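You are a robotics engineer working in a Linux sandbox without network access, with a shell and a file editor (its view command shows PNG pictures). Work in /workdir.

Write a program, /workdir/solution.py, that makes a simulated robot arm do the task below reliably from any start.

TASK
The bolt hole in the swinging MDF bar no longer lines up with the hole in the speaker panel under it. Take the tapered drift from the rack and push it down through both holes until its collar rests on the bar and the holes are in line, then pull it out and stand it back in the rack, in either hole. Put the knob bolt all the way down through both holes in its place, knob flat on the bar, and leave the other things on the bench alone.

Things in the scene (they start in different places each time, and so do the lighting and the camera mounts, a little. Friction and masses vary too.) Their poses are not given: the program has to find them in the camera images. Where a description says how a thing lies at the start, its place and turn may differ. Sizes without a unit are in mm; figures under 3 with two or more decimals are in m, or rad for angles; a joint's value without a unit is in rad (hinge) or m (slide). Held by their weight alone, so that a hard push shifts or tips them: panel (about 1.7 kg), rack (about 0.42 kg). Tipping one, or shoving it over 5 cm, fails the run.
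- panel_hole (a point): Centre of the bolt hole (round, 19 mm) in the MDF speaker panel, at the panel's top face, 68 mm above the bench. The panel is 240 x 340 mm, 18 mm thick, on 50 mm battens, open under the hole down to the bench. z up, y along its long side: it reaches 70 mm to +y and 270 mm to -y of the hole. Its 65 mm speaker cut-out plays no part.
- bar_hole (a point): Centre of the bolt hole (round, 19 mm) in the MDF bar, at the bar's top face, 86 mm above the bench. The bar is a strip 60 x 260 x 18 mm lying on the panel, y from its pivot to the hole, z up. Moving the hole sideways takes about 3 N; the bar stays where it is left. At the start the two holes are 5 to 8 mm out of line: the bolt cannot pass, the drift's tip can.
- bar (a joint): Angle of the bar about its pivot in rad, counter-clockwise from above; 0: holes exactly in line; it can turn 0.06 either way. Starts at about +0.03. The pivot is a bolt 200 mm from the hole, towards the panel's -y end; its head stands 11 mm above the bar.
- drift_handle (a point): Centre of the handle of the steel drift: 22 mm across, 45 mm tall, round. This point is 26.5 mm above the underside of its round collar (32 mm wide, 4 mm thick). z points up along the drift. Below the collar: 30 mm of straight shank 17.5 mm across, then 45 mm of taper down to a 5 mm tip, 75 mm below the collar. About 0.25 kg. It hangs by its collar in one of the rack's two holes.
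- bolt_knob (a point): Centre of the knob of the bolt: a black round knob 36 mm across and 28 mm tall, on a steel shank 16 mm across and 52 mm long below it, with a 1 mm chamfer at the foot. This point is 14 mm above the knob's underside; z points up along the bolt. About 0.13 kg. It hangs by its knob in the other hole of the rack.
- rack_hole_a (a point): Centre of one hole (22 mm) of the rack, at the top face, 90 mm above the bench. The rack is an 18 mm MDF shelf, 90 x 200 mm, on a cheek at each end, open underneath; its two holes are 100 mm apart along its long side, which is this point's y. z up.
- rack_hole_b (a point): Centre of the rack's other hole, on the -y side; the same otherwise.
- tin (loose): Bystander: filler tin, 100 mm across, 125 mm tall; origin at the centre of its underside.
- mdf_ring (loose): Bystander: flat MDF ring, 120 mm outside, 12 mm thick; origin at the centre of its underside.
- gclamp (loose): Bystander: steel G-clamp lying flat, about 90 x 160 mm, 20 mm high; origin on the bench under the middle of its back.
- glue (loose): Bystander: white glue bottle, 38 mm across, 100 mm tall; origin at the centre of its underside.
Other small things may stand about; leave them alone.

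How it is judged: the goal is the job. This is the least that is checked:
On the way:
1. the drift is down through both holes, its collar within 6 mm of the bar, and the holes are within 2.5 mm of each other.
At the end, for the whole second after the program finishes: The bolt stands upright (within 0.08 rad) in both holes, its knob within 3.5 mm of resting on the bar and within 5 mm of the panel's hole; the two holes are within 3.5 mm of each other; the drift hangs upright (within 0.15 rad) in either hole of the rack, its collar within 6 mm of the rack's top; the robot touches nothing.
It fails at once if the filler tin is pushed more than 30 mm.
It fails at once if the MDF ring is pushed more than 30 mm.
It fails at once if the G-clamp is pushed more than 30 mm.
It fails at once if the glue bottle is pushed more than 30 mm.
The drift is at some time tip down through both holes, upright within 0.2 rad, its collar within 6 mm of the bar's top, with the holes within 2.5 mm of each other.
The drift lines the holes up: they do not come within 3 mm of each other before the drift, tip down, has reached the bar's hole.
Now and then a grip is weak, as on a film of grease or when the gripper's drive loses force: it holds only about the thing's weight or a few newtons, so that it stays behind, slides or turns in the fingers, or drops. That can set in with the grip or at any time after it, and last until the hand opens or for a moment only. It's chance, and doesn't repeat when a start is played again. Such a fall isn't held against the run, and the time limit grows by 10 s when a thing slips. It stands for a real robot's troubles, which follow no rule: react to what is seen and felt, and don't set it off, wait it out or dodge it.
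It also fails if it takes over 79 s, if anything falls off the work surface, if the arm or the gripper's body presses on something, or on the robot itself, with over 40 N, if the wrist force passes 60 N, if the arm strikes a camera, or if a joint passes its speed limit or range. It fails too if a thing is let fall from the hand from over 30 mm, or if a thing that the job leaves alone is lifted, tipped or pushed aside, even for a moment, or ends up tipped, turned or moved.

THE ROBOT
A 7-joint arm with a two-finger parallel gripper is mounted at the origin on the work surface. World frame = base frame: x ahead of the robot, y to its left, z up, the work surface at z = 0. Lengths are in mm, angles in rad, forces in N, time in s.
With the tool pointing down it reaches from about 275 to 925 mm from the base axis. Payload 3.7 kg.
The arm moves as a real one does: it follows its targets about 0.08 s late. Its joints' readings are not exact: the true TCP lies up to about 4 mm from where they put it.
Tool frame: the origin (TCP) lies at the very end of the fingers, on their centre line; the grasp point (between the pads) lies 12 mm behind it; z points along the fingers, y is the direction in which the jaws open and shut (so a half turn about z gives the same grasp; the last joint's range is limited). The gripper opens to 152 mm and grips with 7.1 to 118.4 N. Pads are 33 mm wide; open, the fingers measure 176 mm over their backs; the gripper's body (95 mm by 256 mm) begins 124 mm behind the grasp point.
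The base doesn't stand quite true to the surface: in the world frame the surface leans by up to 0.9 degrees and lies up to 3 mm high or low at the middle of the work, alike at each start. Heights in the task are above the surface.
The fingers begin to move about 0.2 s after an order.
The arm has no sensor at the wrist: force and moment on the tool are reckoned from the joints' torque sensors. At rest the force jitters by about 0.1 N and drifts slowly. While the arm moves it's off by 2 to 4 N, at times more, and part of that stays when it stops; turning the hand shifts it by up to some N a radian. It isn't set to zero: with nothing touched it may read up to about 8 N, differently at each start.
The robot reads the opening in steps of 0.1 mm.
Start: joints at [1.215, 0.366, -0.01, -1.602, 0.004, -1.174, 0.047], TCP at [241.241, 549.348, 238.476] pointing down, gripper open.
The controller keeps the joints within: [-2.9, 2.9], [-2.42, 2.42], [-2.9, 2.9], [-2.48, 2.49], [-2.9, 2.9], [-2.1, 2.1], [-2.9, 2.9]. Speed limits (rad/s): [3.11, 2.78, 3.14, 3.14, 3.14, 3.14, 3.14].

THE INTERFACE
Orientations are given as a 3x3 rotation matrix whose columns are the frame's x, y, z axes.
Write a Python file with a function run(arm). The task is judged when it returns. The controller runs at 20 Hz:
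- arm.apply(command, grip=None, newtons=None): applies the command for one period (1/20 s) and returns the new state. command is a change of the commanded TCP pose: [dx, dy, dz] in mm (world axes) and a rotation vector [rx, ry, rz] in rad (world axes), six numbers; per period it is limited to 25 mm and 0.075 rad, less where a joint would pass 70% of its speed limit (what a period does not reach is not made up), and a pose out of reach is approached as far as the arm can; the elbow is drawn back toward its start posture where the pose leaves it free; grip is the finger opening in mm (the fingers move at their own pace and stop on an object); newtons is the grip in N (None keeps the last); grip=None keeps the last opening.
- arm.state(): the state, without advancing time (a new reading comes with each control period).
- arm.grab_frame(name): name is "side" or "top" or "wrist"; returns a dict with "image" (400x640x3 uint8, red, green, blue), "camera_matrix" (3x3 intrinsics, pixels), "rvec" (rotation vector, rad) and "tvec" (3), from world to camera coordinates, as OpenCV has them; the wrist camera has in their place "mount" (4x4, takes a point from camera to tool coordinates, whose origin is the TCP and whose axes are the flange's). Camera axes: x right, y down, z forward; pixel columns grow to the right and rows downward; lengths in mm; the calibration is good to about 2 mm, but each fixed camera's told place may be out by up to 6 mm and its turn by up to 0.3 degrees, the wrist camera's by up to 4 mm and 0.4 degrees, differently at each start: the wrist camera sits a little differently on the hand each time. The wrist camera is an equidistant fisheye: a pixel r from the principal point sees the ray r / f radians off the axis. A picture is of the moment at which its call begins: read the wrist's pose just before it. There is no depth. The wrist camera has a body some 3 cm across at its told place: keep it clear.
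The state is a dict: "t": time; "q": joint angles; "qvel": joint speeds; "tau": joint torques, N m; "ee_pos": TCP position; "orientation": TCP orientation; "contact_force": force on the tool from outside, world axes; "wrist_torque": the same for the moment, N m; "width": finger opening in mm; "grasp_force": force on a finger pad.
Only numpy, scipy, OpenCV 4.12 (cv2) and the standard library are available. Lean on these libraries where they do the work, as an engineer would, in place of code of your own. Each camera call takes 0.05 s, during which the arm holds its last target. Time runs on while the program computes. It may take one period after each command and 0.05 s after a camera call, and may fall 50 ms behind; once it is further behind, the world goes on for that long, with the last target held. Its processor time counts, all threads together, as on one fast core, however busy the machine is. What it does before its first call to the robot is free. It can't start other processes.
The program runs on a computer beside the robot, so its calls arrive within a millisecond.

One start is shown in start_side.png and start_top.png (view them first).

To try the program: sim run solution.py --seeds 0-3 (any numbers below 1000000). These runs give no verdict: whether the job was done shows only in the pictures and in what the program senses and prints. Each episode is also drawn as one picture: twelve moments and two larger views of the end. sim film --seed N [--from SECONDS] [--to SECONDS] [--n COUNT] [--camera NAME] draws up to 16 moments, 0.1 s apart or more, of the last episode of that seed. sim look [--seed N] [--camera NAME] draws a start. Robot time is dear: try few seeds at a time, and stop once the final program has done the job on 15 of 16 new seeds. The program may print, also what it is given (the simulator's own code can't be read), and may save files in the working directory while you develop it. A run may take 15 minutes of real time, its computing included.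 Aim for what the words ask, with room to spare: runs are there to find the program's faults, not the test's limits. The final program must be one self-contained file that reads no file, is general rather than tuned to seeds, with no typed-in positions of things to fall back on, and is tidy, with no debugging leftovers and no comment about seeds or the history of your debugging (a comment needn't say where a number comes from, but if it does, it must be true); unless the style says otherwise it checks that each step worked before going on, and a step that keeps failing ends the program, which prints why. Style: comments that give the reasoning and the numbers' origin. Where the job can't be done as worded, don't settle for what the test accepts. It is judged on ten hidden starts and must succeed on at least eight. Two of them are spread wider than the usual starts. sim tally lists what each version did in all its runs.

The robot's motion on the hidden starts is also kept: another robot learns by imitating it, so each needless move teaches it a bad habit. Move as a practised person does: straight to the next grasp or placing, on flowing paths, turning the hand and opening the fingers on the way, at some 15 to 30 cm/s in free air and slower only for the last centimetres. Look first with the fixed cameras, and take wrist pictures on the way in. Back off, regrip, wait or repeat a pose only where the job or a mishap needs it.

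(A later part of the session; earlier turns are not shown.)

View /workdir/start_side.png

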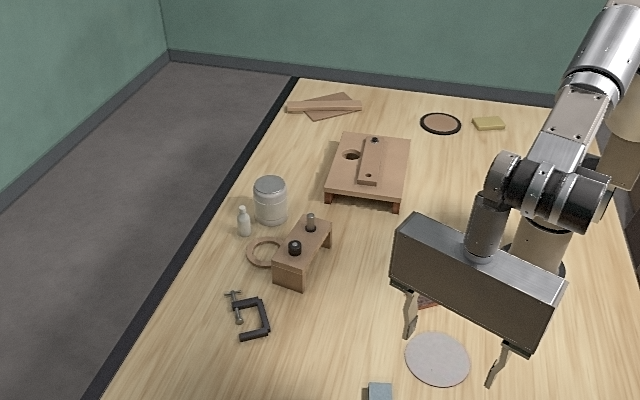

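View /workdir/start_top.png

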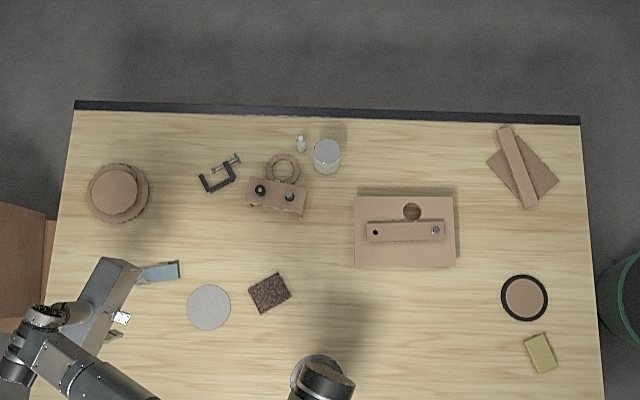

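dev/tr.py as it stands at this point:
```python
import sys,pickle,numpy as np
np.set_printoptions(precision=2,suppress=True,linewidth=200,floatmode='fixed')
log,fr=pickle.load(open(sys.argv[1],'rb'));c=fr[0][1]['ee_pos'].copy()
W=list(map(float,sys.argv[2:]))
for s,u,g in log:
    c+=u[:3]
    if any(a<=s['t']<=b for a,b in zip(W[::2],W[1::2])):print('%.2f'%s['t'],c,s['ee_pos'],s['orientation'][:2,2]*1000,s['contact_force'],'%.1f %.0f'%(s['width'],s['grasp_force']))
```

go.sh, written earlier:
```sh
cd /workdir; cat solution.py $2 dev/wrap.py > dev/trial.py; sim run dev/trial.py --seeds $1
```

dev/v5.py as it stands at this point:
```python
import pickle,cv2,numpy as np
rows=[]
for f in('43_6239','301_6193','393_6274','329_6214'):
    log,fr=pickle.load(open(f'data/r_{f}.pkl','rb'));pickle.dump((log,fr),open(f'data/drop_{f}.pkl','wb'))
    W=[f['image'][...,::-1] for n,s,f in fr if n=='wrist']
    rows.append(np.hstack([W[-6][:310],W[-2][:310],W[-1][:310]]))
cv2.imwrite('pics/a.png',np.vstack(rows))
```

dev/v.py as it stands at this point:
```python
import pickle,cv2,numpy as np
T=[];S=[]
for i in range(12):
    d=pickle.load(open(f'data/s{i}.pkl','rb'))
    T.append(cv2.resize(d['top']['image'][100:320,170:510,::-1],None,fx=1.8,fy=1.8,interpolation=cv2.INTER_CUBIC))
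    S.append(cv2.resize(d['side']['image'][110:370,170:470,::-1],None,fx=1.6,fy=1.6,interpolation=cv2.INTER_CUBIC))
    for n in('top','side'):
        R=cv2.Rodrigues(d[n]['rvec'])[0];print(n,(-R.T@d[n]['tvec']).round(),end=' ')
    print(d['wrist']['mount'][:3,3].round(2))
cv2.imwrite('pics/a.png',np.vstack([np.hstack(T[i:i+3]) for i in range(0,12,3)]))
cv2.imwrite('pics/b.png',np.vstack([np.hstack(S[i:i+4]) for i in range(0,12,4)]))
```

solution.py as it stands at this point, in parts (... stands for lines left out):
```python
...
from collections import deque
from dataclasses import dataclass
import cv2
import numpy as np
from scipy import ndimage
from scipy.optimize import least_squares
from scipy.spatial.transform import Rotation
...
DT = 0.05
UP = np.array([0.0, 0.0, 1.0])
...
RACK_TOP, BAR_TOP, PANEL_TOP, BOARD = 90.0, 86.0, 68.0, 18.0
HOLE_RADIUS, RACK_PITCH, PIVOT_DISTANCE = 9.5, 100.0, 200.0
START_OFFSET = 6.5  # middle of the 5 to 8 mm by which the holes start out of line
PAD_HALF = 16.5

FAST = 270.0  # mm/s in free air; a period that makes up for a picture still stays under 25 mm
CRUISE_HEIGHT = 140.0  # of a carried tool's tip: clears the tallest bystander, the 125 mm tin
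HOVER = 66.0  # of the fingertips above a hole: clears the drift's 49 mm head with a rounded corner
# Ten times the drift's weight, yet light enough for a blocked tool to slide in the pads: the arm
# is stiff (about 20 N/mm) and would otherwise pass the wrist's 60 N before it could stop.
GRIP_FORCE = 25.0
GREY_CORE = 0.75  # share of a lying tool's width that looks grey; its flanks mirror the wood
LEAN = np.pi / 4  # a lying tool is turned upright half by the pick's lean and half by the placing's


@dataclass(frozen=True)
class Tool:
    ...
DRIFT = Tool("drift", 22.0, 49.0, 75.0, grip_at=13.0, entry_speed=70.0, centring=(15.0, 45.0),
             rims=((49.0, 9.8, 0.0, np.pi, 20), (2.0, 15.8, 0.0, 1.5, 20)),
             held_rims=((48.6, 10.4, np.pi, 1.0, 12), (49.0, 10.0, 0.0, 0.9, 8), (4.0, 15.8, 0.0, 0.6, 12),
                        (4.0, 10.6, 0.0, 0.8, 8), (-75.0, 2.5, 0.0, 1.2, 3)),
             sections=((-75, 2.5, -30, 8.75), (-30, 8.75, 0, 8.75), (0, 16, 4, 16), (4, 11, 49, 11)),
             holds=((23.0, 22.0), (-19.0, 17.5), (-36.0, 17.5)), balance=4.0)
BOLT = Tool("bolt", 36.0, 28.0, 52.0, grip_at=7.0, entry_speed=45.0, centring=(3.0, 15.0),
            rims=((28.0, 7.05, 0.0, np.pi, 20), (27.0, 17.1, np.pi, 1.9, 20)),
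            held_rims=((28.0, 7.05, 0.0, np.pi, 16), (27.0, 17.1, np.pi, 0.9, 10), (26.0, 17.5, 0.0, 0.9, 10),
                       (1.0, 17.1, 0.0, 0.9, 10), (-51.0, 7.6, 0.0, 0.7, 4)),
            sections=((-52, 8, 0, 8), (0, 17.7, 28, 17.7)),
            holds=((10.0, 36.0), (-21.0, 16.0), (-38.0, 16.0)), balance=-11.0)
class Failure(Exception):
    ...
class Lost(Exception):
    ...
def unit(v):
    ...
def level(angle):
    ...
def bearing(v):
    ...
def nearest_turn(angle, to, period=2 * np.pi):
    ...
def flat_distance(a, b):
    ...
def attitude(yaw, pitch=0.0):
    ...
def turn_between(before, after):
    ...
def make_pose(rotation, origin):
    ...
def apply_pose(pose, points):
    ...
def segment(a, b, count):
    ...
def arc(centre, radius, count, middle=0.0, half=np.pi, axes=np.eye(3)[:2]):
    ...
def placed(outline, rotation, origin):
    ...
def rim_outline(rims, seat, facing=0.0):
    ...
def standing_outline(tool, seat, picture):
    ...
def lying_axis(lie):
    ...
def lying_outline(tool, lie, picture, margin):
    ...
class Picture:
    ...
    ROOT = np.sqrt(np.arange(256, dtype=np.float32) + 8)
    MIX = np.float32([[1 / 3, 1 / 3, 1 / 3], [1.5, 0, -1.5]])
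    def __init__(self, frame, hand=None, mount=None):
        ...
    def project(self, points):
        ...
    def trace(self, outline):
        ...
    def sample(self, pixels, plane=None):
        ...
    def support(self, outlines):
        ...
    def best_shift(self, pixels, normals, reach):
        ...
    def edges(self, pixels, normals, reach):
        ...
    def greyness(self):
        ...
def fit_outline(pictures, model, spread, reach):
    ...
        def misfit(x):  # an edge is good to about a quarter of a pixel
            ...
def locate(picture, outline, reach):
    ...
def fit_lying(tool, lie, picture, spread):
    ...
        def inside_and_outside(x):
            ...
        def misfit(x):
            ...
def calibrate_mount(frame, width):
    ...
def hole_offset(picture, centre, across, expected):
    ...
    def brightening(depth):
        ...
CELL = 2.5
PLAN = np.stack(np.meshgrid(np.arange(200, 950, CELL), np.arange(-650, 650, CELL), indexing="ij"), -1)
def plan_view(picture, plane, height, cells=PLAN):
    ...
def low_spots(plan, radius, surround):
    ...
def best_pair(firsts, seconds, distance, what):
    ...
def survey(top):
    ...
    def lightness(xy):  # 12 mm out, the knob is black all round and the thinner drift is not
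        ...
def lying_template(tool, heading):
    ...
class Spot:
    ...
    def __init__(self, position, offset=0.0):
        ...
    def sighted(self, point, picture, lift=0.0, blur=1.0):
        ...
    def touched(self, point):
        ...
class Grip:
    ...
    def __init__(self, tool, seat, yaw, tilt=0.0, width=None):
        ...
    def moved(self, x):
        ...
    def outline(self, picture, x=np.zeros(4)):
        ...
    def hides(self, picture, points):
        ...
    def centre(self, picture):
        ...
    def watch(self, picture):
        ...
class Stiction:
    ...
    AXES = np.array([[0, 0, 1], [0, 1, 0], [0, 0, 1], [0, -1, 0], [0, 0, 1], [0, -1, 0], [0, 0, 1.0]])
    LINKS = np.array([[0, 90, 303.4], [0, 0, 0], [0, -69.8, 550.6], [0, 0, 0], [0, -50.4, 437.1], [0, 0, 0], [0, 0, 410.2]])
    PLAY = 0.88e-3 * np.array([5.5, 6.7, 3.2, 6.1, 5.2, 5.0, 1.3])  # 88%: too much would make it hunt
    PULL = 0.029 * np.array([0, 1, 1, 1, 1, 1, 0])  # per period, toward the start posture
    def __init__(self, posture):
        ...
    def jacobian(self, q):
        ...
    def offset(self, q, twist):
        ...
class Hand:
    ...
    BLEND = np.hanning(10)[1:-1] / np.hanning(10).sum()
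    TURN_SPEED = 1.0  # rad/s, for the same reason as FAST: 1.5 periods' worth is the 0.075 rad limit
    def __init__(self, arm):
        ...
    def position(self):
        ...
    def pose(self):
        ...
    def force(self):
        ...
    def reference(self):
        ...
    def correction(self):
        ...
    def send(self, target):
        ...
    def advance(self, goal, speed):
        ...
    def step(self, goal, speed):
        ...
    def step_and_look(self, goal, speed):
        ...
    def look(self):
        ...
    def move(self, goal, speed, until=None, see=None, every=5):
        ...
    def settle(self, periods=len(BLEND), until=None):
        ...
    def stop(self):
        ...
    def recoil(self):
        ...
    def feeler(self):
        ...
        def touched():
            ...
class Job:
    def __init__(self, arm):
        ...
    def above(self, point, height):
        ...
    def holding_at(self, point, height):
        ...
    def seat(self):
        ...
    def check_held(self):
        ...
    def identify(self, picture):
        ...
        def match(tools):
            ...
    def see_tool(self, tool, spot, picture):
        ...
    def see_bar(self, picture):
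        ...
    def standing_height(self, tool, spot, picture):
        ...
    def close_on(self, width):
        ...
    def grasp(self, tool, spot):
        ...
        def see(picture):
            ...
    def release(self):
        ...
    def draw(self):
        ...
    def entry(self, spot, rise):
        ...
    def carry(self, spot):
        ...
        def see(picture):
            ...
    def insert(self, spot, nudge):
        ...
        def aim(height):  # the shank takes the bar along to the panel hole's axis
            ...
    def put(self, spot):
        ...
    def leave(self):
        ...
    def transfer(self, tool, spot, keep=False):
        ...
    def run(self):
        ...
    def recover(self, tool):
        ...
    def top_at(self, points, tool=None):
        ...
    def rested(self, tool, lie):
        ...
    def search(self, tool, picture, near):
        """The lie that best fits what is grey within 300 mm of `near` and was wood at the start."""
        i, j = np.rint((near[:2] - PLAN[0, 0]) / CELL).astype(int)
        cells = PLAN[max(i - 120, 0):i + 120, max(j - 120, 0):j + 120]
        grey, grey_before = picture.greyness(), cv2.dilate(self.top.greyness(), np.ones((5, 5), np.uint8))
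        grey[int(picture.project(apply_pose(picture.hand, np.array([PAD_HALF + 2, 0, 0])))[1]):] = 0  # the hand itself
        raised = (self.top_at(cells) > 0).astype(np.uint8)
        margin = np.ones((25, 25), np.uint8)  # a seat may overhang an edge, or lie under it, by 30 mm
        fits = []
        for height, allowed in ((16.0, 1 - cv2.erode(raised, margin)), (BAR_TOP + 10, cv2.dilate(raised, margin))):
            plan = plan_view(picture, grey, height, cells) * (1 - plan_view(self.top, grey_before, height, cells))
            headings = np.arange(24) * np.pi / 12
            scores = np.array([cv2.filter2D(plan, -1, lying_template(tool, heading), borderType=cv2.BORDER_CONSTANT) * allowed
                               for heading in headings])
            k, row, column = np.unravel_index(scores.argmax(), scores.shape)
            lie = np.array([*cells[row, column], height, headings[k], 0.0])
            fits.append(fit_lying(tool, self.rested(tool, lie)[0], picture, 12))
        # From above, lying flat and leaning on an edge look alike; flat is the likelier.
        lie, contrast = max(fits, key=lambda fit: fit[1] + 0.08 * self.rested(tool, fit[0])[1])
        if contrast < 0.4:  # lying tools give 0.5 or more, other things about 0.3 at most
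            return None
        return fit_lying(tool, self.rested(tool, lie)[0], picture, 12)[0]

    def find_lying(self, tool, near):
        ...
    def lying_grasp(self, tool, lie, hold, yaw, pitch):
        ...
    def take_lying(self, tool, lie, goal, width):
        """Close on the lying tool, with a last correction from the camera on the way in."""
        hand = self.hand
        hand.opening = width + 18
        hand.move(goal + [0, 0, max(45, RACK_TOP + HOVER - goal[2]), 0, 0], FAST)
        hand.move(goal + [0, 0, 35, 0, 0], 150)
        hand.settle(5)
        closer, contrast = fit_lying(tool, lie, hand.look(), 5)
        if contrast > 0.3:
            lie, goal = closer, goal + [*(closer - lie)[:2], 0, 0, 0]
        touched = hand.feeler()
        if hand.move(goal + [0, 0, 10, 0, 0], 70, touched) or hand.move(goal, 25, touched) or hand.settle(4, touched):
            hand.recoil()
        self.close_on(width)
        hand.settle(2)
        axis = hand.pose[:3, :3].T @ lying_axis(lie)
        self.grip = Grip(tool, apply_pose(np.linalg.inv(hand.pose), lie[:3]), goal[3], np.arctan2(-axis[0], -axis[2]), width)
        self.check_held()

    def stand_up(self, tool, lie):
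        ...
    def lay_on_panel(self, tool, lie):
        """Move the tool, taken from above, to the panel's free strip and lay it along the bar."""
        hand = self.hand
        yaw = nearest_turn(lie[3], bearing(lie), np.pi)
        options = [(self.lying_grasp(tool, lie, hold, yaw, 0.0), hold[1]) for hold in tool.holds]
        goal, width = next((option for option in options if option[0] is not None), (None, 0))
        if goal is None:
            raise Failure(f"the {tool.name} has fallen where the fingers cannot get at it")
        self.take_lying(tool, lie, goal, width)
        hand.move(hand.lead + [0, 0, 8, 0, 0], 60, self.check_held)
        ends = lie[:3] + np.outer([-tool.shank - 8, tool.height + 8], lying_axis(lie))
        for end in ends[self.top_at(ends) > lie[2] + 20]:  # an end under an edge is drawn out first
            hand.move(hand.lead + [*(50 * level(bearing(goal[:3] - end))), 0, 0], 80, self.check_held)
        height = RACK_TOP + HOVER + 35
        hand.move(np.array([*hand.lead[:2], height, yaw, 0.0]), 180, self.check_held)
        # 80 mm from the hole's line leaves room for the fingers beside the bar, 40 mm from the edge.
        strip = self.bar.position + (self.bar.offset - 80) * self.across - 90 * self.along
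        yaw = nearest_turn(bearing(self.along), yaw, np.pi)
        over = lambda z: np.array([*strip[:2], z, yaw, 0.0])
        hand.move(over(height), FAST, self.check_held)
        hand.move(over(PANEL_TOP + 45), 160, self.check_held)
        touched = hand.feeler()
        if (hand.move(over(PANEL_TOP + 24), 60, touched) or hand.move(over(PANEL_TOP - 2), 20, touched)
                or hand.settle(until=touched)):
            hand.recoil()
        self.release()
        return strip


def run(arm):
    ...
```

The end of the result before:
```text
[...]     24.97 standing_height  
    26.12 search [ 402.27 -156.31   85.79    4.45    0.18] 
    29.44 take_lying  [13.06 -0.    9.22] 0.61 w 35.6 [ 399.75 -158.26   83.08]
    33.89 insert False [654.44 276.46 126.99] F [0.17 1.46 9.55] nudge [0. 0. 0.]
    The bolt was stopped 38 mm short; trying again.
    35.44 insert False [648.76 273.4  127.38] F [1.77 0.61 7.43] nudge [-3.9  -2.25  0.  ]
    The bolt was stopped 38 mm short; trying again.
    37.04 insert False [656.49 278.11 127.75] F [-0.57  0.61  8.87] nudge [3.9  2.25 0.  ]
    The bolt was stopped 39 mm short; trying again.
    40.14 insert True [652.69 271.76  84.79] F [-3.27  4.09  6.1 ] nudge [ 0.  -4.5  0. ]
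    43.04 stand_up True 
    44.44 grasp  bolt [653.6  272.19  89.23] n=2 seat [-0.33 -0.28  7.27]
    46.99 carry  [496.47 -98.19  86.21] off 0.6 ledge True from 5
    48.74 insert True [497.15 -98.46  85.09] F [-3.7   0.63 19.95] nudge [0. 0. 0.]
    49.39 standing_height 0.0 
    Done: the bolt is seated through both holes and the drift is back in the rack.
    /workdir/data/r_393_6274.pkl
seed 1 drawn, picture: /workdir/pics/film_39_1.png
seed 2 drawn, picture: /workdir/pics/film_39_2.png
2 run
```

```bash
cd /workdir; sim film --seed 2 --from 17 --to 44 --n 16; sim film --seed 1 --from 8 --to 38 --n 16; python3 dev/tr.py data/r_301_6193.pkl 11.5 13.2 | awk 'NR%3==0'; python3 dev/tr.py data/r_393_6274.pkl 0 60 | tr -d '[]' | awk '($12>14||$10>12||$10<-12||$11>12||$11<-12)'
```

```text
picture: /workdir/pics/part_0_2.png
picture: /workdir/pics/part_1_1.png
11.62 [354.50 -59.45  36.09] [356.77 -59.71  40.45] [ 2.82 -0.05] [-4.42  0.87 -0.01] 40.0 0
11.78 [355.06 -59.01  27.34] [355.87 -59.02  34.08] [2.53 0.18] [-6.07  1.23 -0.49] 40.0 0
11.93 [355.93 -58.54  17.84] [355.99 -58.44  22.95] [-0.38  0.10] [-4.03  1.07 -0.09] 40.0 0
12.07 [356.59 -58.28  12.10] [355.85 -57.98  14.42] [-2.61  0.12] [-4.21  1.44  0.50] 40.0 0
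12.22 [356.41 -58.26   8.37] [356.70 -57.94  10.50] [-0.95  0.07] [-5.60  2.84  0.80] 40.0 0
12.38 [356.28 -58.24   5.78] [356.57 -57.85   7.60] [0.07 0.12] [-5.60  1.40  0.20] 40.0 0
12.53 [356.48 -58.27   5.26] [356.61 -57.85   6.03] [-0.25  0.12] [-5.16  2.18  1.92] 40.0 0
12.68 [356.59 -58.22   5.32] [356.64 -57.85   5.92] [-0.24  0.11] [-5.24  2.44  2.11] 26.0 0
12.82 [356.70 -58.18   5.35] [356.68 -57.85   5.92] [-0.18  0.11] [-5.16  2.38  2.33] 14.6 25
12.97 [356.80 -58.15   5.37] [356.66 -57.85   5.93] [-0.19  0.10] [-5.07  2.31  2.21] 14.6 25
13.12 [356.89 -58.12   5.37] [356.63 -57.85   5.92] [-0.25  0.11] [-5.43  2.50  2.06] 28.7 0
7.35  496.30 -100.17   97.47 497.35 -98.62  99.72 1.20 0.33 -5.44  2.67 16.27 21.5 25
7.40  502.56 -100.13  109.84 497.55 -98.67  99.65 1.28 0.33 -8.62  3.16 23.50 21.5 25
24.62  397.16 -165.86   78.46  397.46 -165.53   80.99 -0.29 -0.02 -1.95  2.92 36.85 35.6 25
24.67  403.81 -168.39   89.57  397.45 -165.56   80.84 -0.62  0.03 -1.92  3.77 49.95 35.6 25
48.74 496.96 -99.34  90.04 497.41 -98.80  92.36 -0.10 -1.19 -3.70  0.63 19.95 35.5 25
48.79 503.63 -99.54 101.95 497.52 -98.84  92.28 -0.18 -1.04 -3.94  1.58 25.92 35.5 25
```

View /workdir/pics/part_0_2.png

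```bash
cd /workdir; cat > dev/full.py <<'E'
import sys,pickle,cv2,numpy as np
log,fr=pickle.load(open(sys.argv[1],'rb'));ims=[]
for t in map(float,sys.argv[2:]):
    n,s,f=min((x for x in fr if x[0]=='wrist'),key=lambda x:abs(x[1]['t']-t));im=f['image'][:320,:,::-1].copy();cv2.putText(im,'%.2f'%s['t'],(3,14),0,.5,(0,255,0));ims.append(im)
ims+=[ims[0]*0]*(-len(ims)%3)
cv2.imwrite('pics/a.png',np.vstack([np.hstack(ims[i:i+3]) for i in range(0,len(ims),3)]))
E
python3 dev/full.py data/r_301_6193.pkl 6.5 7.8 11.4 14.5 17 28.5; cp pics/a.png pics/b.png; python3 dev/full.py data/r_393_6274.pkl 25.8 28 34.5; python3 -c "
import cv2,numpy as np
cv2.imwrite('pics/a.png',np.vstack([cv2.imread('pics/b.png'),cv2.imread('pics/a.png')]))"
```

View /workdir/pics/a.png

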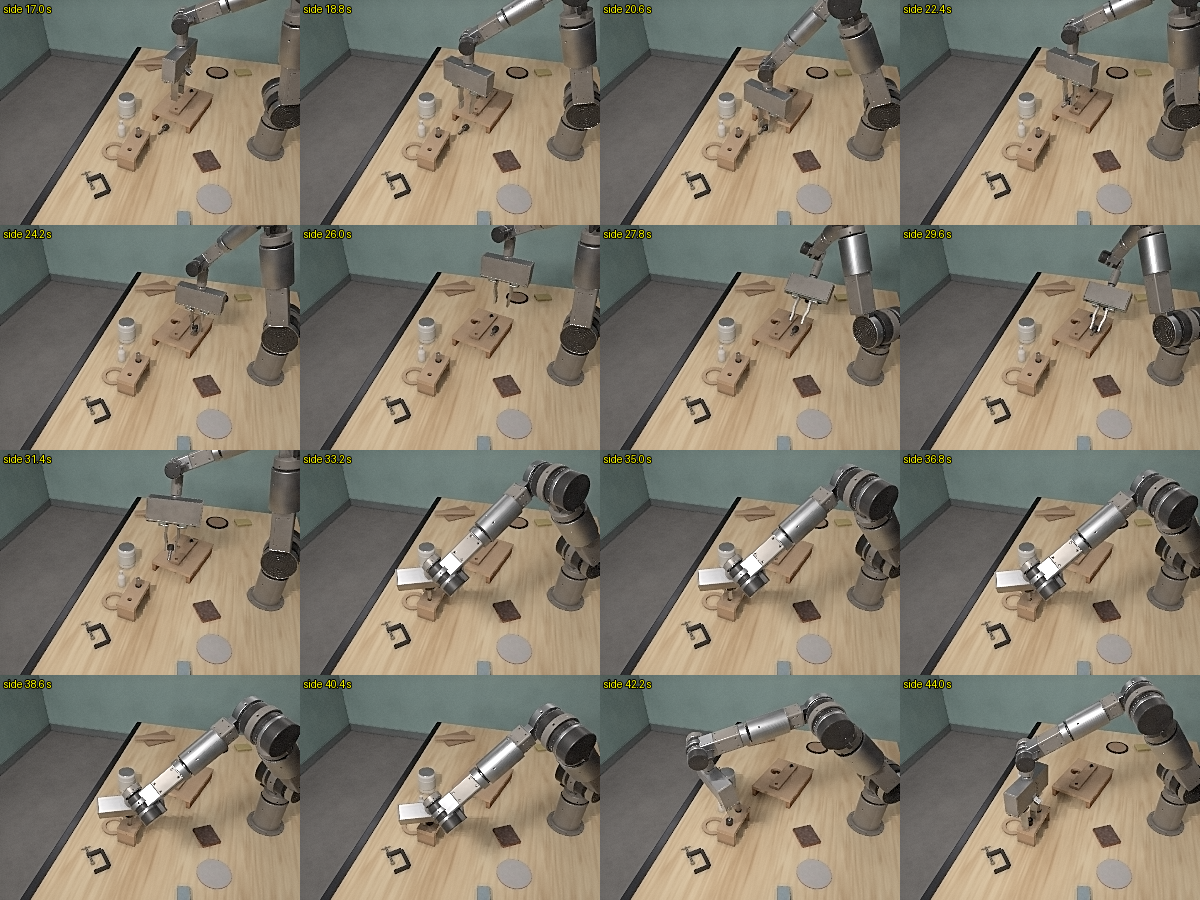

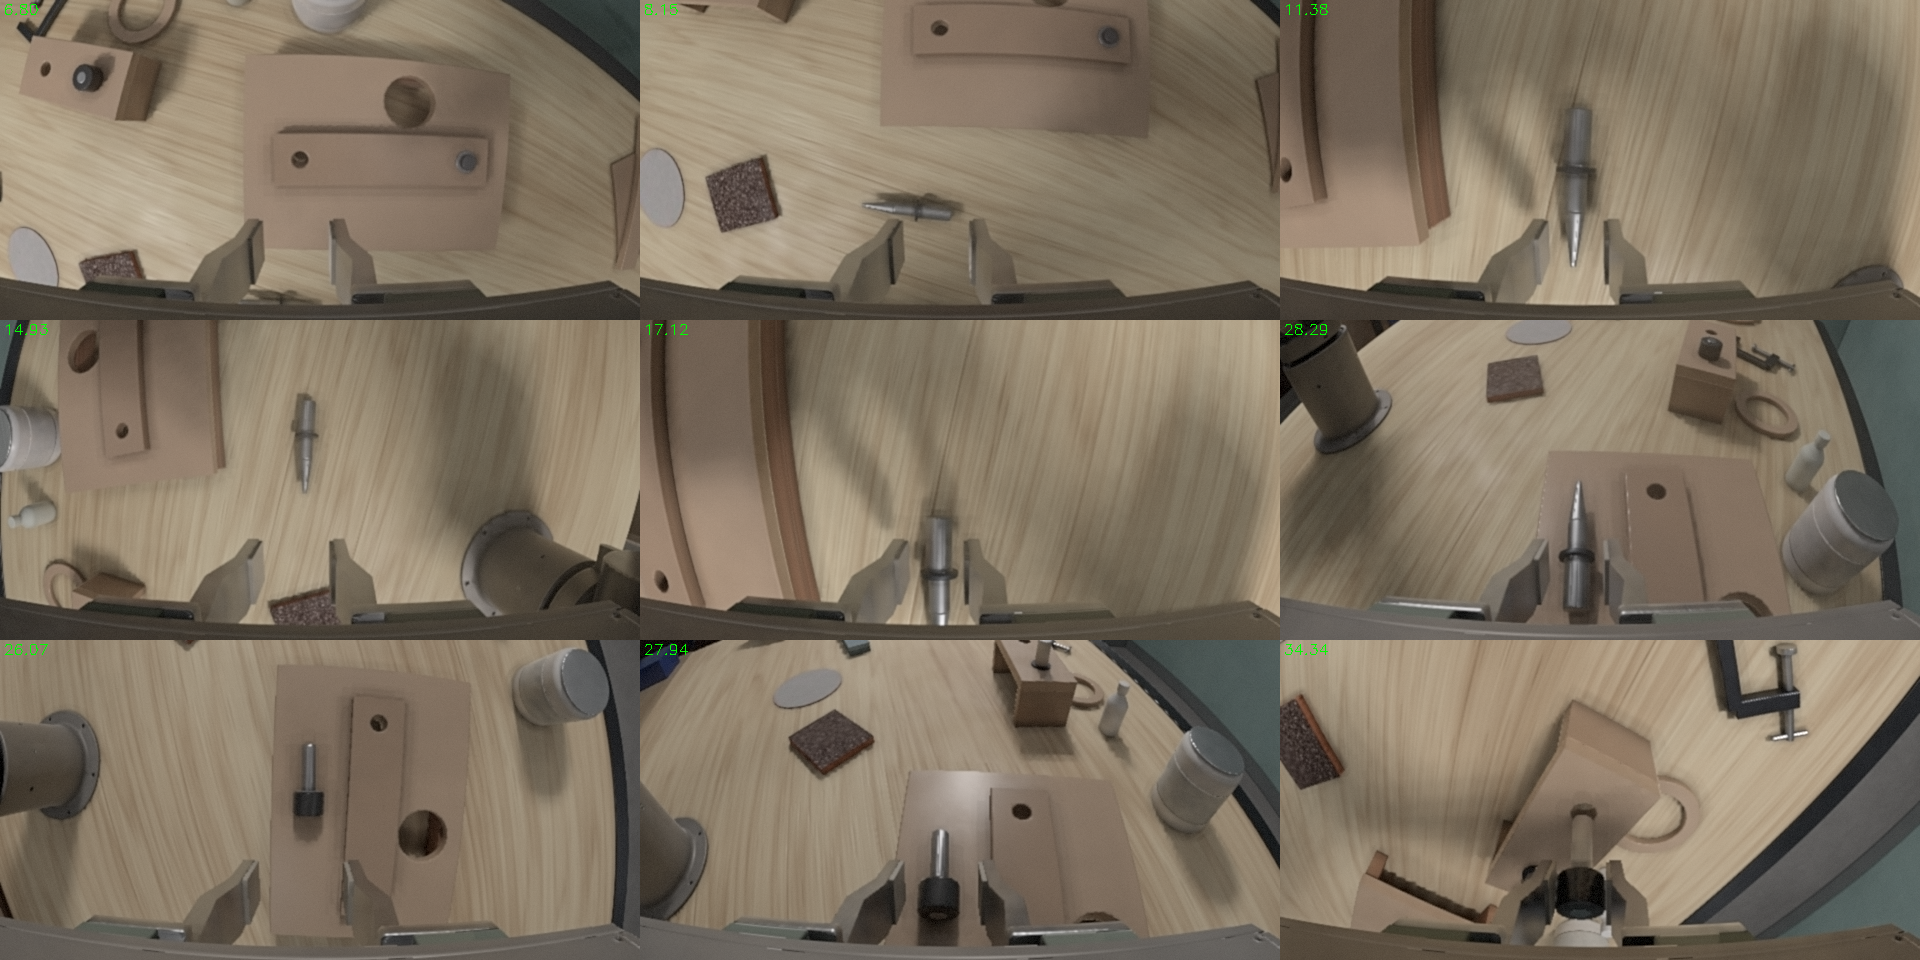

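```bash
cd /workdir; python3 dev/tr.py data/r_393_6274.pkl 28.8 29.5 32.8 34.1 38 40.2 | awk 'NR%2==0'; python3 - <<'E'
import pickle,cv2,numpy as np
log,fr=pickle.load(open('/workdir/data/r_393_6274.pkl','rb'))
cv2.imwrite('/workdir/pics/a.png',np.hstack([cv2.resize(f['image'][130:300,260:345,::-1],None,fx=3.5,fy=3.5,interpolation=cv2.INTER_CUBIC) for n,s,f in fr if n=='wrist' and 27.5<s['t']<41][:6]))
print([s['t'] for n,s,f in fr if 27.5<s['t']<41])
E
```

View /workdir/pics/a.png

```text
28.89 [ 397.87 -158.77   84.21] [ 400.28 -158.04   87.05] [183.78 683.15] [ 0.31 -0.18 -1.89] 54.1 0
28.99 [ 398.28 -158.70   82.89] [ 399.74 -158.01   84.95] [183.31 683.07] [-0.03 -0.46 -1.72] 54.1 0
29.09 [ 399.16 -158.75   82.83] [ 399.64 -158.08   83.69] [183.13 683.10] [-0.04 -1.66 -2.36] 54.1 0
29.19 [ 399.62 -159.27   84.12] [ 399.90 -158.06   83.33] [183.09 683.13] [ 0.36 -2.47 -1.21] 54.1 0
29.29 [ 400.05 -159.76   84.95] [ 399.64 -157.87   83.05] [182.60 683.60] [-0.94 -1.62 -1.78] 40.0 0
29.39 [ 400.21 -159.78   84.81] [ 399.61 -157.94   83.03] [182.46 683.76] [-0.90 -0.99 -2.53] 35.6 25
29.49 [ 399.83 -159.10   84.10] [ 399.84 -158.41   83.12] [182.92 682.67] [-0.91 -1.83 -1.98] 35.6 25
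32.89 [652.70 271.42 165.79] [654.27 271.78 175.32] [ 223.11 -525.47] [-0.82  1.77 -4.23] 35.6 25
32.99 [654.08 270.39 161.72] [654.32 271.33 166.37] [ 222.27 -526.00] [-0.62  0.37 -4.01] 35.6 25
33.09 [655.21 272.41 160.06] [654.96 270.14 162.19] [ 221.87 -527.04] [-0.93  0.19 -3.49] 35.6 25
33.19 [656.31 273.41 158.00] [654.21 270.74 159.30] [ 221.67 -527.05] [-1.36 -0.15 -2.90] 35.6 25
33.29 [656.98 272.94 155.05] [653.89 271.25 156.26] [ 221.68 -526.65] [-1.18  0.32 -2.55] 35.6 25
33.39 [655.94 272.01 150.99] [655.17 271.56 153.60] [ 222.95 -525.56] [ 0.50  0.61 -3.88] 35.6 25
33.49 [654.27 270.92 146.32] [655.49 271.72 150.34] [ 223.56 -524.77] [-0.93  1.13 -3.28] 35.6 25
33.59 [653.48 270.06 142.24] [655.78 272.34 147.00] [ 224.66 -523.67] [-0.70  0.48 -1.10] 35.6 25
33.69 [653.52 269.94 139.35] [656.23 272.71 143.78] [ 225.67 -522.63] [ 0.10 -0.03 -1.82] 35.6 25
33.79 [653.84 270.48 137.10] [656.48 271.42 142.03] [ 226.73 -524.76] [0.17 1.46 9.55] 35.6 25
33.94 [655.09 272.03 146.77] [653.87 270.63 143.44] [ 223.72 -525.14] [ 0.23 -1.27 -2.66] 35.6 25
34.04 [655.78 271.37 147.52] [653.37 271.39 143.84] [ 222.93 -524.14] [ 1.20  0.56 -5.74] 35.6 25
38.04 [653.01 265.07 150.49] [654.82 266.63 160.13] [ 222.52 -525.74] [ 0.27  1.07 -3.18] 35.6 25
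38.14 [653.61 265.69 149.76] [654.52 266.58 157.18] [ 222.51 -525.43] [-0.59  0.40 -3.57] 35.6 25
38.24 [653.86 265.66 147.67] [654.80 267.02 154.32] [ 223.32 -524.64] [ 0.44  0.66 -1.60] 35.6 25
38.34 [653.91 265.77 144.71] [654.71 266.68 150.42] [ 223.15 -524.89] [-0.16  0.42 -2.45] 35.6 25
38.44 [654.21 266.15 141.57] [654.50 266.49 146.05] [ 222.51 -525.54] [-0.45  0.42 -1.99] 35.6 25
38.54 [654.32 266.20 138.74] [654.59 266.70 141.96] [ 222.20 -525.84] [-0.41  1.93 -2.93] 35.6 25
38.64 [654.36 266.18 136.19] [654.57 266.66 138.66] [ 222.03 -526.02] [-0.29  1.46 -2.78] 35.6 25
38.74 [654.41 266.29 133.35] [654.65 266.58 136.12] [ 222.20 -525.94] [-0.50  1.17 -1.55] 35.6 25
38.84 [654.34 266.28 129.84] [654.77 266.71 133.27] [ 222.55 -525.65] [-1.17  1.45 -1.73] 35.6 25
38.94 [654.33 266.24 125.80] [654.69 266.74 129.59] [ 222.63 -525.49] [ 0.27  0.85 -3.01] 35.6 25
39.04 [654.40 266.27 121.64] [654.63 266.66 125.39] [ 222.50 -525.60] [-0.15  0.59 -2.60] 35.6 25
39.14 [654.42 266.30 117.47] [654.67 266.68 121.08] [ 222.42 -525.65] [-0.46  0.94 -2.91] 35.6 25
39.24 [654.41 266.29 113.46] [654.67 266.68 116.87] [ 222.38 -525.69] [-0.95  0.33 -2.86] 35.6 25
39.34 [654.43 266.31 109.92] [654.64 266.66 112.96] [ 222.34 -525.73] [-0.82 -0.91 -2.22] 35.6 25
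39.44 [654.45 266.32 107.24] [654.65 266.66 109.62] [ 222.31 -525.76] [ 0.05  0.26 -3.63] 35.6 25
39.54 [654.44 266.32 105.35] [654.66 266.67 107.17] [ 222.31 -525.78] [ 0.51 -0.05 -3.70] 35.6 25
39.64 [654.44 266.28 103.80] [654.71 266.84 105.50] [ 222.51 -525.47] [-0.66  0.74 -2.82] 35.6 25
39.74 [654.40 266.14 102.27] [654.74 267.00 104.07] [ 222.79 -525.10] [-1.15  0.78 -1.64] 35.6 25
39.84 [654.40 266.03 100.74] [654.71 267.10 102.59] [ 222.97 -524.76] [-1.75  3.87 -2.59] 35.6 25
39.94 [654.41 265.90  99.21] [654.69 267.08 101.05] [ 223.04 -524.72] [-1.69  2.89 -2.07] 35.6 25
40.04 [654.42 266.02  97.68] [654.82 266.73  99.82] [ 223.13 -525.34] [-3.27  4.09  6.10] 35.6 29
40.19 [657.18 268.86 108.38] [654.39 266.39 101.06] [ 222.77 -525.33] [-0.19  0.37 -2.39] 35.6 25
[27.9417, 33.8417, 34.3417, 35.3917, 35.8917, 36.9917, 37.4917, 40.0917]
```

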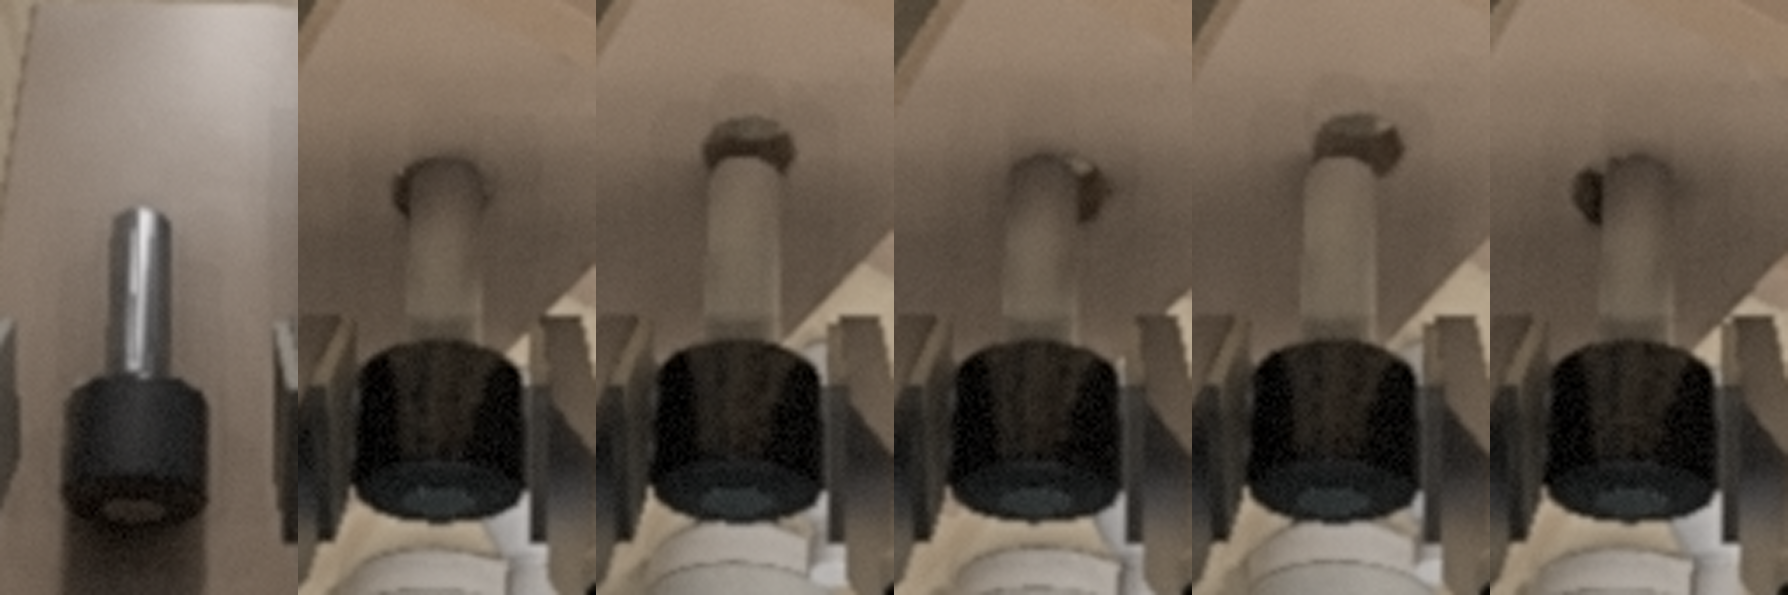

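```bash
cd /workdir; python3 - <<'E'
s=open('solution.py').read()
def rep(a,b):
    global s
    assert a in s,a
    s=s.replace(a,b)
rep('''            lie, goal = closer, goal + [*(closer - lie)[:2], 0, 0, 0]''','''            side = level(lie[3] + np.pi / 2)  # sideways only: lengthways the hand's shadow misleads
            shift = np.append(np.clip((closer - lie)[:3] @ side, -7, 7) * side, [0, 0])
            lie, goal = lie + shift, goal + shift''')
rep('''            lie = np.array([*cells[row, column], height, headings[k], 0.0])
            fits.append(fit_lying(tool, self.rested(tool, lie)[0], picture, 12))
''','''            for flip in (0, 1):  # the coarse plan can take head for tip
                seat = cells[row, column] + flip * (tool.height - tool.shank) * level(headings[k])[:2]
                lie = np.array([*seat, height, headings[k] + flip * np.pi, 0.0])
                fits.append(fit_lying(tool, self.rested(tool, lie)[0], picture, 12))
''')
rep('''        if (hand.move(over(PANEL_TOP + 24), 60, touched) or hand.move(over(PANEL_TOP - 2), 20, touched)
                or hand.settle(until=touched)):''','''        if (hand.move(over(PANEL_TOP + 22), 60, touched) or hand.move(over(PANEL_TOP - 2), 11, touched)
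                or hand.settle(until=touched)):''')
rep('''# Ten times the drift's weight, yet light enough for a blocked tool to slide in the pads: the arm
# is stiff (about 20 N/mm) and would otherwise pass the wrist's 60 N before it could stop.
GRIP_FORCE = 25.0''','''# The pads hold about twice this, many times the drift's 2.5 N, yet a blocked tool slides in them:
# the arm is stiff (some 20 N/mm) and would otherwise pass the wrist's 60 N before it could stop.
GRIP_FORCE = 20.0''')
open('solution.py','w').write(s)
E
grep -c "" solution.py; grep -E "^(def|class)|^    def" solution.py | sed 's/(.*//' | sort | uniq -d; bash dev/go.sh 0 "dev/f_log.py dev/f_drop.py";  bash dev/go.sh 4 "dev/f_log.py dev/f_drop.py"
```

```text
1135
    def __init__
seed 0: ran (52.98 s, 1.13 s of it while the program computed)
  peaks (forces smoothed over 0.04 s; joint_speed as a share of its limit): {'wrist_N': 22.93, 'joint_speed': 0.7}
  printed:
    layout [ 547.5 -182.5   86. ] [530.56 198.24  90.  ] [532.5 297.5  90. ]
    3.05 grasp  drift [532.5  202.65  89.98] n=3 seat [ 0.16  0.46 13.66]
    4.50 inject
    The drift has slid 8 mm and turned -0.02 rad in the fingers.
    The drift has slid -2 mm and turned 0.39 rad in the fingers.
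    The drift has left the fingers.
    5.70 standing_height  
    5.70 standing_height  
    6.30 search [610.57 -36.39  15.82   5.05  -0.11] 
    6.30 stand_up False 
    10.32 take_lying  [-22.89  -0.    -9.19] -1.68 w 21.7 [617.21 -58.31   6.62]
    15.28 lay_on_panel [ 447.17 -246.59   85.38] 
    15.38 standing_height  
    15.38 standing_height  
    16.57 search [ 457.06 -222.89   83.82    4.4    -0.11] 
    22.43 take_lying  [14.6  -0.   15.55] 0.91 w 21.5 [ 447.64 -242.22   84.91]
    28.83 insert True [533.6  202.13  90.14] F [-2.32  2.13  2.64] nudge [0. 0. 0.]
    31.88 stand_up True 
    33.23 grasp  drift [532.44 203.66  89.98] n=2 seat [-0.11  0.16 15.39]
    35.78 carry  [ 545.74 -184.39   83.92] off 7.8 ledge True from 13
    37.58 insert True [ 553.19 -186.99   85.27] F [-0.19 -8.27  6.43] nudge [0. 0. 0.]
    40.03 carry  [532.44 203.66  89.98] off 0.0 ledge True from inf
    41.98 insert True [532.74 203.74  89.73] F [ 1.96 -3.71 21.73] nudge [0. 0. 0.]
    42.63 standing_height 0.0 
    44.18 grasp  bolt [530.19 303.53  90.  ] n=1 seat [-0.74  0.26  8.68]
    The grip on the bolt has gone slack.
    46.13 grasp  bolt [529.67 304.11  89.73] n=2 seat [-0.33  0.24  8.6 ]
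    48.93 carry  [ 552.81 -186.01   83.99] off 1.6 ledge True from 15
    50.63 insert True [ 553.69 -186.14   84.65] F [-2.23 -5.33 15.29] nudge [0. 0. 0.]
    51.28 standing_height 0.0 
    Done: the bolt is seated through both holes and the drift is back in the rack.
    /workdir/data/r_43_6239.pkl
seed 0 drawn, picture: /workdir/pics/film_40_0.png
1 run
seed 4: ran (42.56 s, 0.66 s of it while the program computed)
  peaks (forces smoothed over 0.04 s; joint_speed as a share of its limit): {'wrist_N': 17.49, 'joint_speed': 0.46}
  printed:
    layout [ 467.5 -127.5   86. ] [436.25 346.99  90.  ] [462.5 247.5  90. ]
    2.75 grasp  drift [442.96 348.79  89.92] n=4 seat [ 0.24  0.19 13.67]
    5.55 carry  [ 476.52 -127.02   84.82] off 7.4 ledge True from 11
    7.35 insert True [ 483.94 -129.08   84.79] F [-4.17  5.05  8.76] nudge [0. 0. 0.]
    10.20 carry  [442.96 348.79  89.92] off 0.0 ledge True from inf
    12.00 insert True [442.99 348.73  89.9 ] F [-2.91  1.13 10.21] nudge [0. 0. 0.]
    12.65 standing_height 0.0 
    14.20 grasp  bolt [465.15 251.01  89.84] n=2 seat [0.74 0.14 6.79]
    15.50 inject
    The grip on the bolt has gone slack.
    The bolt has left the fingers.
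    16.65 standing_height  
    16.65 standing_height  
    17.30 search [499.18 -24.54  16.52   4.51   0.18] 
    17.30 stand_up False 
    21.72 take_lying  [10.02 -0.    0.13] 1.39 w 35.6 [498.4  -34.61  16.65]
    26.32 lay_on_panel [ 382.96 -194.16   84.82] 
    26.42 standing_height  
    26.42 standing_height  
    27.57 search [ 385.41 -185.97   84.52    4.43    0.18] 
    30.71 take_lying  [12.18 -0.   10.16] 0.61 w 35.5 [ 380.06 -200.86   83.09]
    34.61 insert False [465.97 249.84 140.77] F [ 2.46 -0.6  18.  ] nudge [0. 0. 0.]
    The bolt was stopped 51 mm short; trying again.
    35.66 insert False [461.33 248.57 141.49] F [-0.94  0.07 10.31] nudge [-3.9  -2.25  0.  ]
    The bolt was stopped 52 mm short; trying again.
    36.76 insert False [468.88 252.29 141.05] F [ 0.31  0.22 12.31] nudge [3.9  2.25 0.  ]
    The bolt was stopped 52 mm short; trying again.
    37.91 insert False [465.4  245.81 140.42] F [ 2.58 -1.64 13.16] nudge [ 0.  -4.5  0. ]
    The bolt was stopped 51 mm short; trying again.
    39.01 insert False [465.64 255.33 141.47] F [ 2.22  1.2  15.42] nudge [0.  4.5 0. ]
    The bolt was stopped 52 mm short; trying again.
    40.16 insert False [468.89 247.51 139.84] F [ 2.74 -1.08 16.61] nudge [ 3.9  -2.25  0.  ]
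    The bolt was stopped 50 mm short; trying again.
    41.26 insert False [461.42 252.74 141.4 ] F [ 1.76  0.9  17.03] nudge [-3.9   2.25  0.  ]
    Stopped: the bolt does not go down into its hole.
    /workdir/data/r_329_6214.pkl
seed 4 drawn, picture: /workdir/pics/film_41_4.png
1 run
```

```bash
cd /workdir; python3 - <<'E'
import pickle,cv2,numpy as np
np.set_printoptions(precision=2,suppress=True,linewidth=200)
log,fr=pickle.load(open('/workdir/data/r_329_6214.pkl','rb'))
cv2.imwrite('/workdir/pics/a.png',np.hstack([cv2.resize(f['image'][130:300,260:345,::-1],None,fx=3.,fy=3.,interpolation=cv2.INTER_CUBIC) for n,s,f in fr if n=='wrist' and 28<s['t']<41][:7]))
for f in('43_6239','329_6214','301_6193'):
  log,fr=pickle.load(open(f'/workdir/data/r_{f}.pkl','rb'));Q=np.array([s['q'] for s,_,_ in log]);print(f,Q.min(0),Q.max(0))
  for s,u,g in log[::2]:
    if abs(s['qvel']).max()>1.6:print(round(s['t'],2),s['ee_pos'],s['q'],s['qvel'])
E
python3 dev/tr.py data/r_43_6239.pkl 43.9 44.5
```

View /workdir/pics/a.png

```text
43_6239 [-1.08  0.05 -0.35 -2.21 -0.89 -1.6  -2.41] [ 1.21  0.78  0.5  -1.32  0.79 -0.5   1.51]
18.78 [ 457.98 -216.34  200.4 ] [-0.25  0.06 -0.08 -2.18 -0.11 -0.58  0.27] [-0.27 -0.09 -0.09 -0.2   0.63  0.45 -1.79]
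18.88 [ 456.85 -218.29  197.67] [-0.28  0.05 -0.09 -2.19 -0.03 -0.54  0.08] [-0.33 -0.06 -0.08 -0.14  0.89  0.35 -2.06]
18.98 [ 456.42 -219.34  195.18] [-0.32  0.05 -0.09 -2.2   0.07 -0.52 -0.13] [-0.4  -0.01 -0.05 -0.06  1.08  0.2  -2.19]
19.08 [ 456.2  -220.78  193.57] [-0.36  0.05 -0.1  -2.21  0.18 -0.5  -0.35] [-0.45 -0.   -0.04  0.    1.15  0.04 -2.2 ]
19.18 [ 455.61 -222.48  191.62] [-0.41  0.05 -0.1  -2.21  0.3  -0.5  -0.57] [-0.51  0.1  -0.    0.    1.16 -0.02 -2.21]
19.28 [ 453.85 -223.32  187.74] [-0.47  0.06 -0.1  -2.2   0.41 -0.52 -0.79] [-0.58  0.12 -0.    0.09  1.13 -0.28 -2.21]
19.38 [ 453.38 -225.07  185.64] [-0.53  0.08 -0.1  -2.19  0.52 -0.56 -1.01] [-0.63  0.18 -0.    0.12  1.05 -0.41 -2.21]
19.48 [ 452.75 -226.76  183.36] [-0.59  0.1  -0.1  -2.18  0.62 -0.61 -1.23] [-0.67  0.25  0.02  0.15  0.91 -0.57 -2.16]
19.58 [ 453.14 -227.01  180.83] [-0.66  0.13 -0.1  -2.16  0.7  -0.67 -1.44] [-0.67  0.32  0.07  0.2   0.66 -0.67 -1.92]
19.68 [ 452.82 -228.74  178.19] [-0.72  0.16 -0.09 -2.14  0.75 -0.74 -1.61] [-0.64  0.37  0.09  0.25  0.4  -0.71 -1.63]
329_6214 [-1.04  0.02 -0.35 -2.14 -0.72 -1.45 -2.62] [ 1.21  0.63  0.57 -1.6   0.61 -0.59  1.02]
301_6193 [-0.86 -0.06 -0.27 -2.35 -0.84 -1.78 -2.43] [ 1.21  0.93  0.44 -0.99  0.57 -0.41  1.41]
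25.94 [ 544.13 -144.77  205.72] [-0.27  0.16  0.03 -2.01  0.07 -0.7  -0.21] [-0.41 -0.05  0.1  -0.13  0.62  0.24 -1.71]
26.04 [ 544.66 -146.36  203.22] [-0.31  0.15  0.04 -2.02  0.13 -0.68 -0.39] [-0.48 -0.01  0.12 -0.08  0.73  0.14 -1.85]
26.14 [ 545.17 -148.08  201.24] [-0.36  0.15  0.05 -2.02  0.21 -0.67 -0.58] [-0.53  0.    0.14 -0.03  0.79  0.02 -1.92]
26.24 [ 546.87 -150.72  199.48] [-0.42  0.16  0.07 -2.02  0.29 -0.67 -0.77] [-0.57  0.12  0.16  0.    0.77 -0.03 -1.91]
26.34 [ 544.12 -150.75  193.51] [-0.48  0.17  0.09 -2.02  0.37 -0.69 -0.96] [-0.58  0.13  0.18  0.08  0.73 -0.27 -1.86]
26.44 [ 546.69 -152.73  192.19] [-0.53  0.19  0.1  -2.01  0.43 -0.72 -1.14] [-0.57  0.2   0.17  0.17  0.62 -0.33 -1.76]
26.54 [ 547.66 -154.95  189.69] [-0.59  0.21  0.12 -1.99  0.49 -0.76 -1.31] [-0.54  0.23  0.16  0.16  0.5  -0.42 -1.62]
43.93 [532.07 302.35  96.92] [530.50 304.93  98.48] [-30.86 -22.09] [ 5.47 -4.49 -2.87] 57.1 0
43.98 [532.44 302.33  97.16] [530.61 304.65  98.53] [-30.66 -22.03] [ 5.24 -4.81 -2.45] 48.0 0
44.03 [532.64 302.59  97.35] [530.71 304.18  98.58] [-30.61 -22.35] [ 3.12 -8.53  0.10] 37.5 0
44.08 [532.77 302.96  97.48] [530.90 303.87  98.63] [-30.16 -22.63] [ 3.63 -5.22 -3.36] 35.7 20
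44.13 [532.80 303.22  97.59] [530.91 303.74  98.66] [-29.94 -22.97] [ 4.52 -4.90 -4.63] 35.7 20
44.23 [533.08 303.16  98.23] [530.42 304.31  98.65] [-30.43 -22.16] [ 4.26 -4.02 -3.90] 35.7 20
44.28 [533.63 303.22 101.84] [530.42 304.37  98.69] [-30.36 -22.02] [ 4.96 -1.83 -2.48] 35.6 21
44.33 [535.61 304.40 108.20] [530.42 304.17  98.68] [-30.44 -22.16] [ 3.98 -3.43 -4.30] 35.7 11
44.38 [534.87 304.05 108.18] [530.49 304.03 100.17] [-30.49 -22.17] [ 3.58 -4.77 -4.27] 35.7 10
44.43 [534.23 303.76 107.19] [531.01 304.14 102.81] [-29.34 -21.72] [ 4.45 -3.47 -3.93] 35.7 10
44.48 [533.42 303.38 106.80] [531.57 304.40 104.62] [-27.94 -21.04] [ 5.25 -3.41 -4.52] 35.5 20
```

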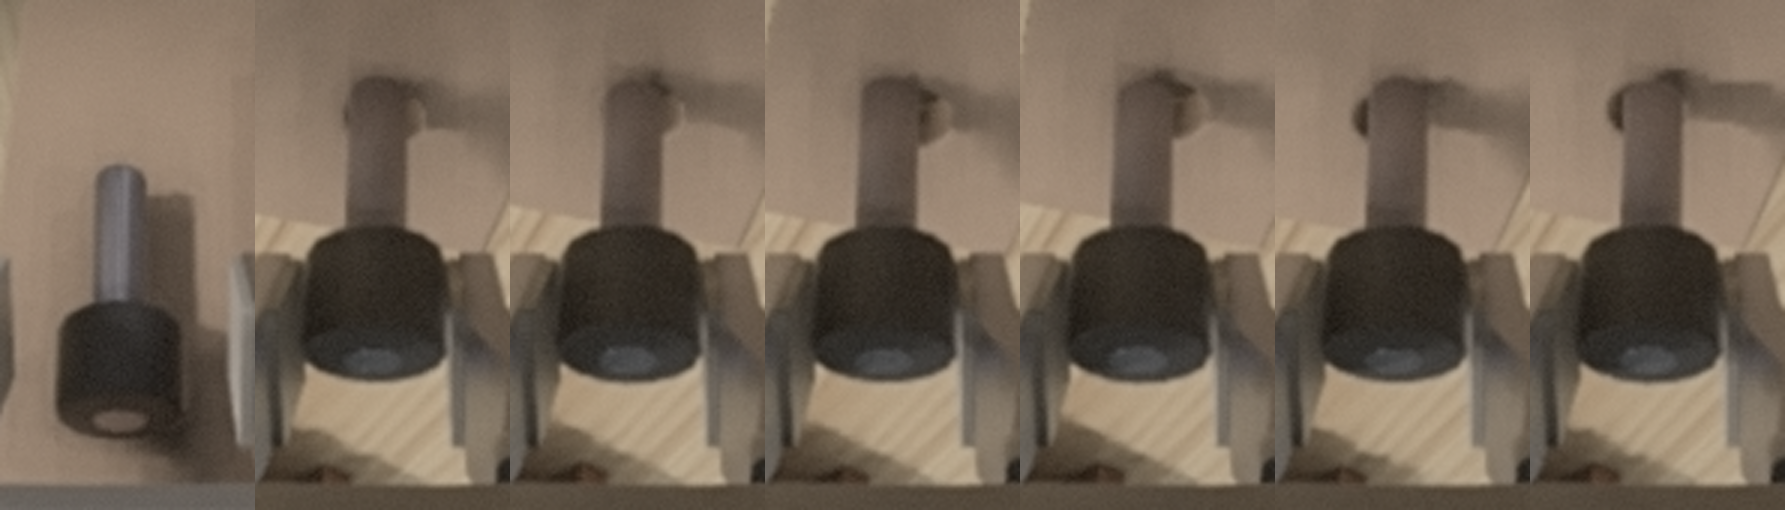

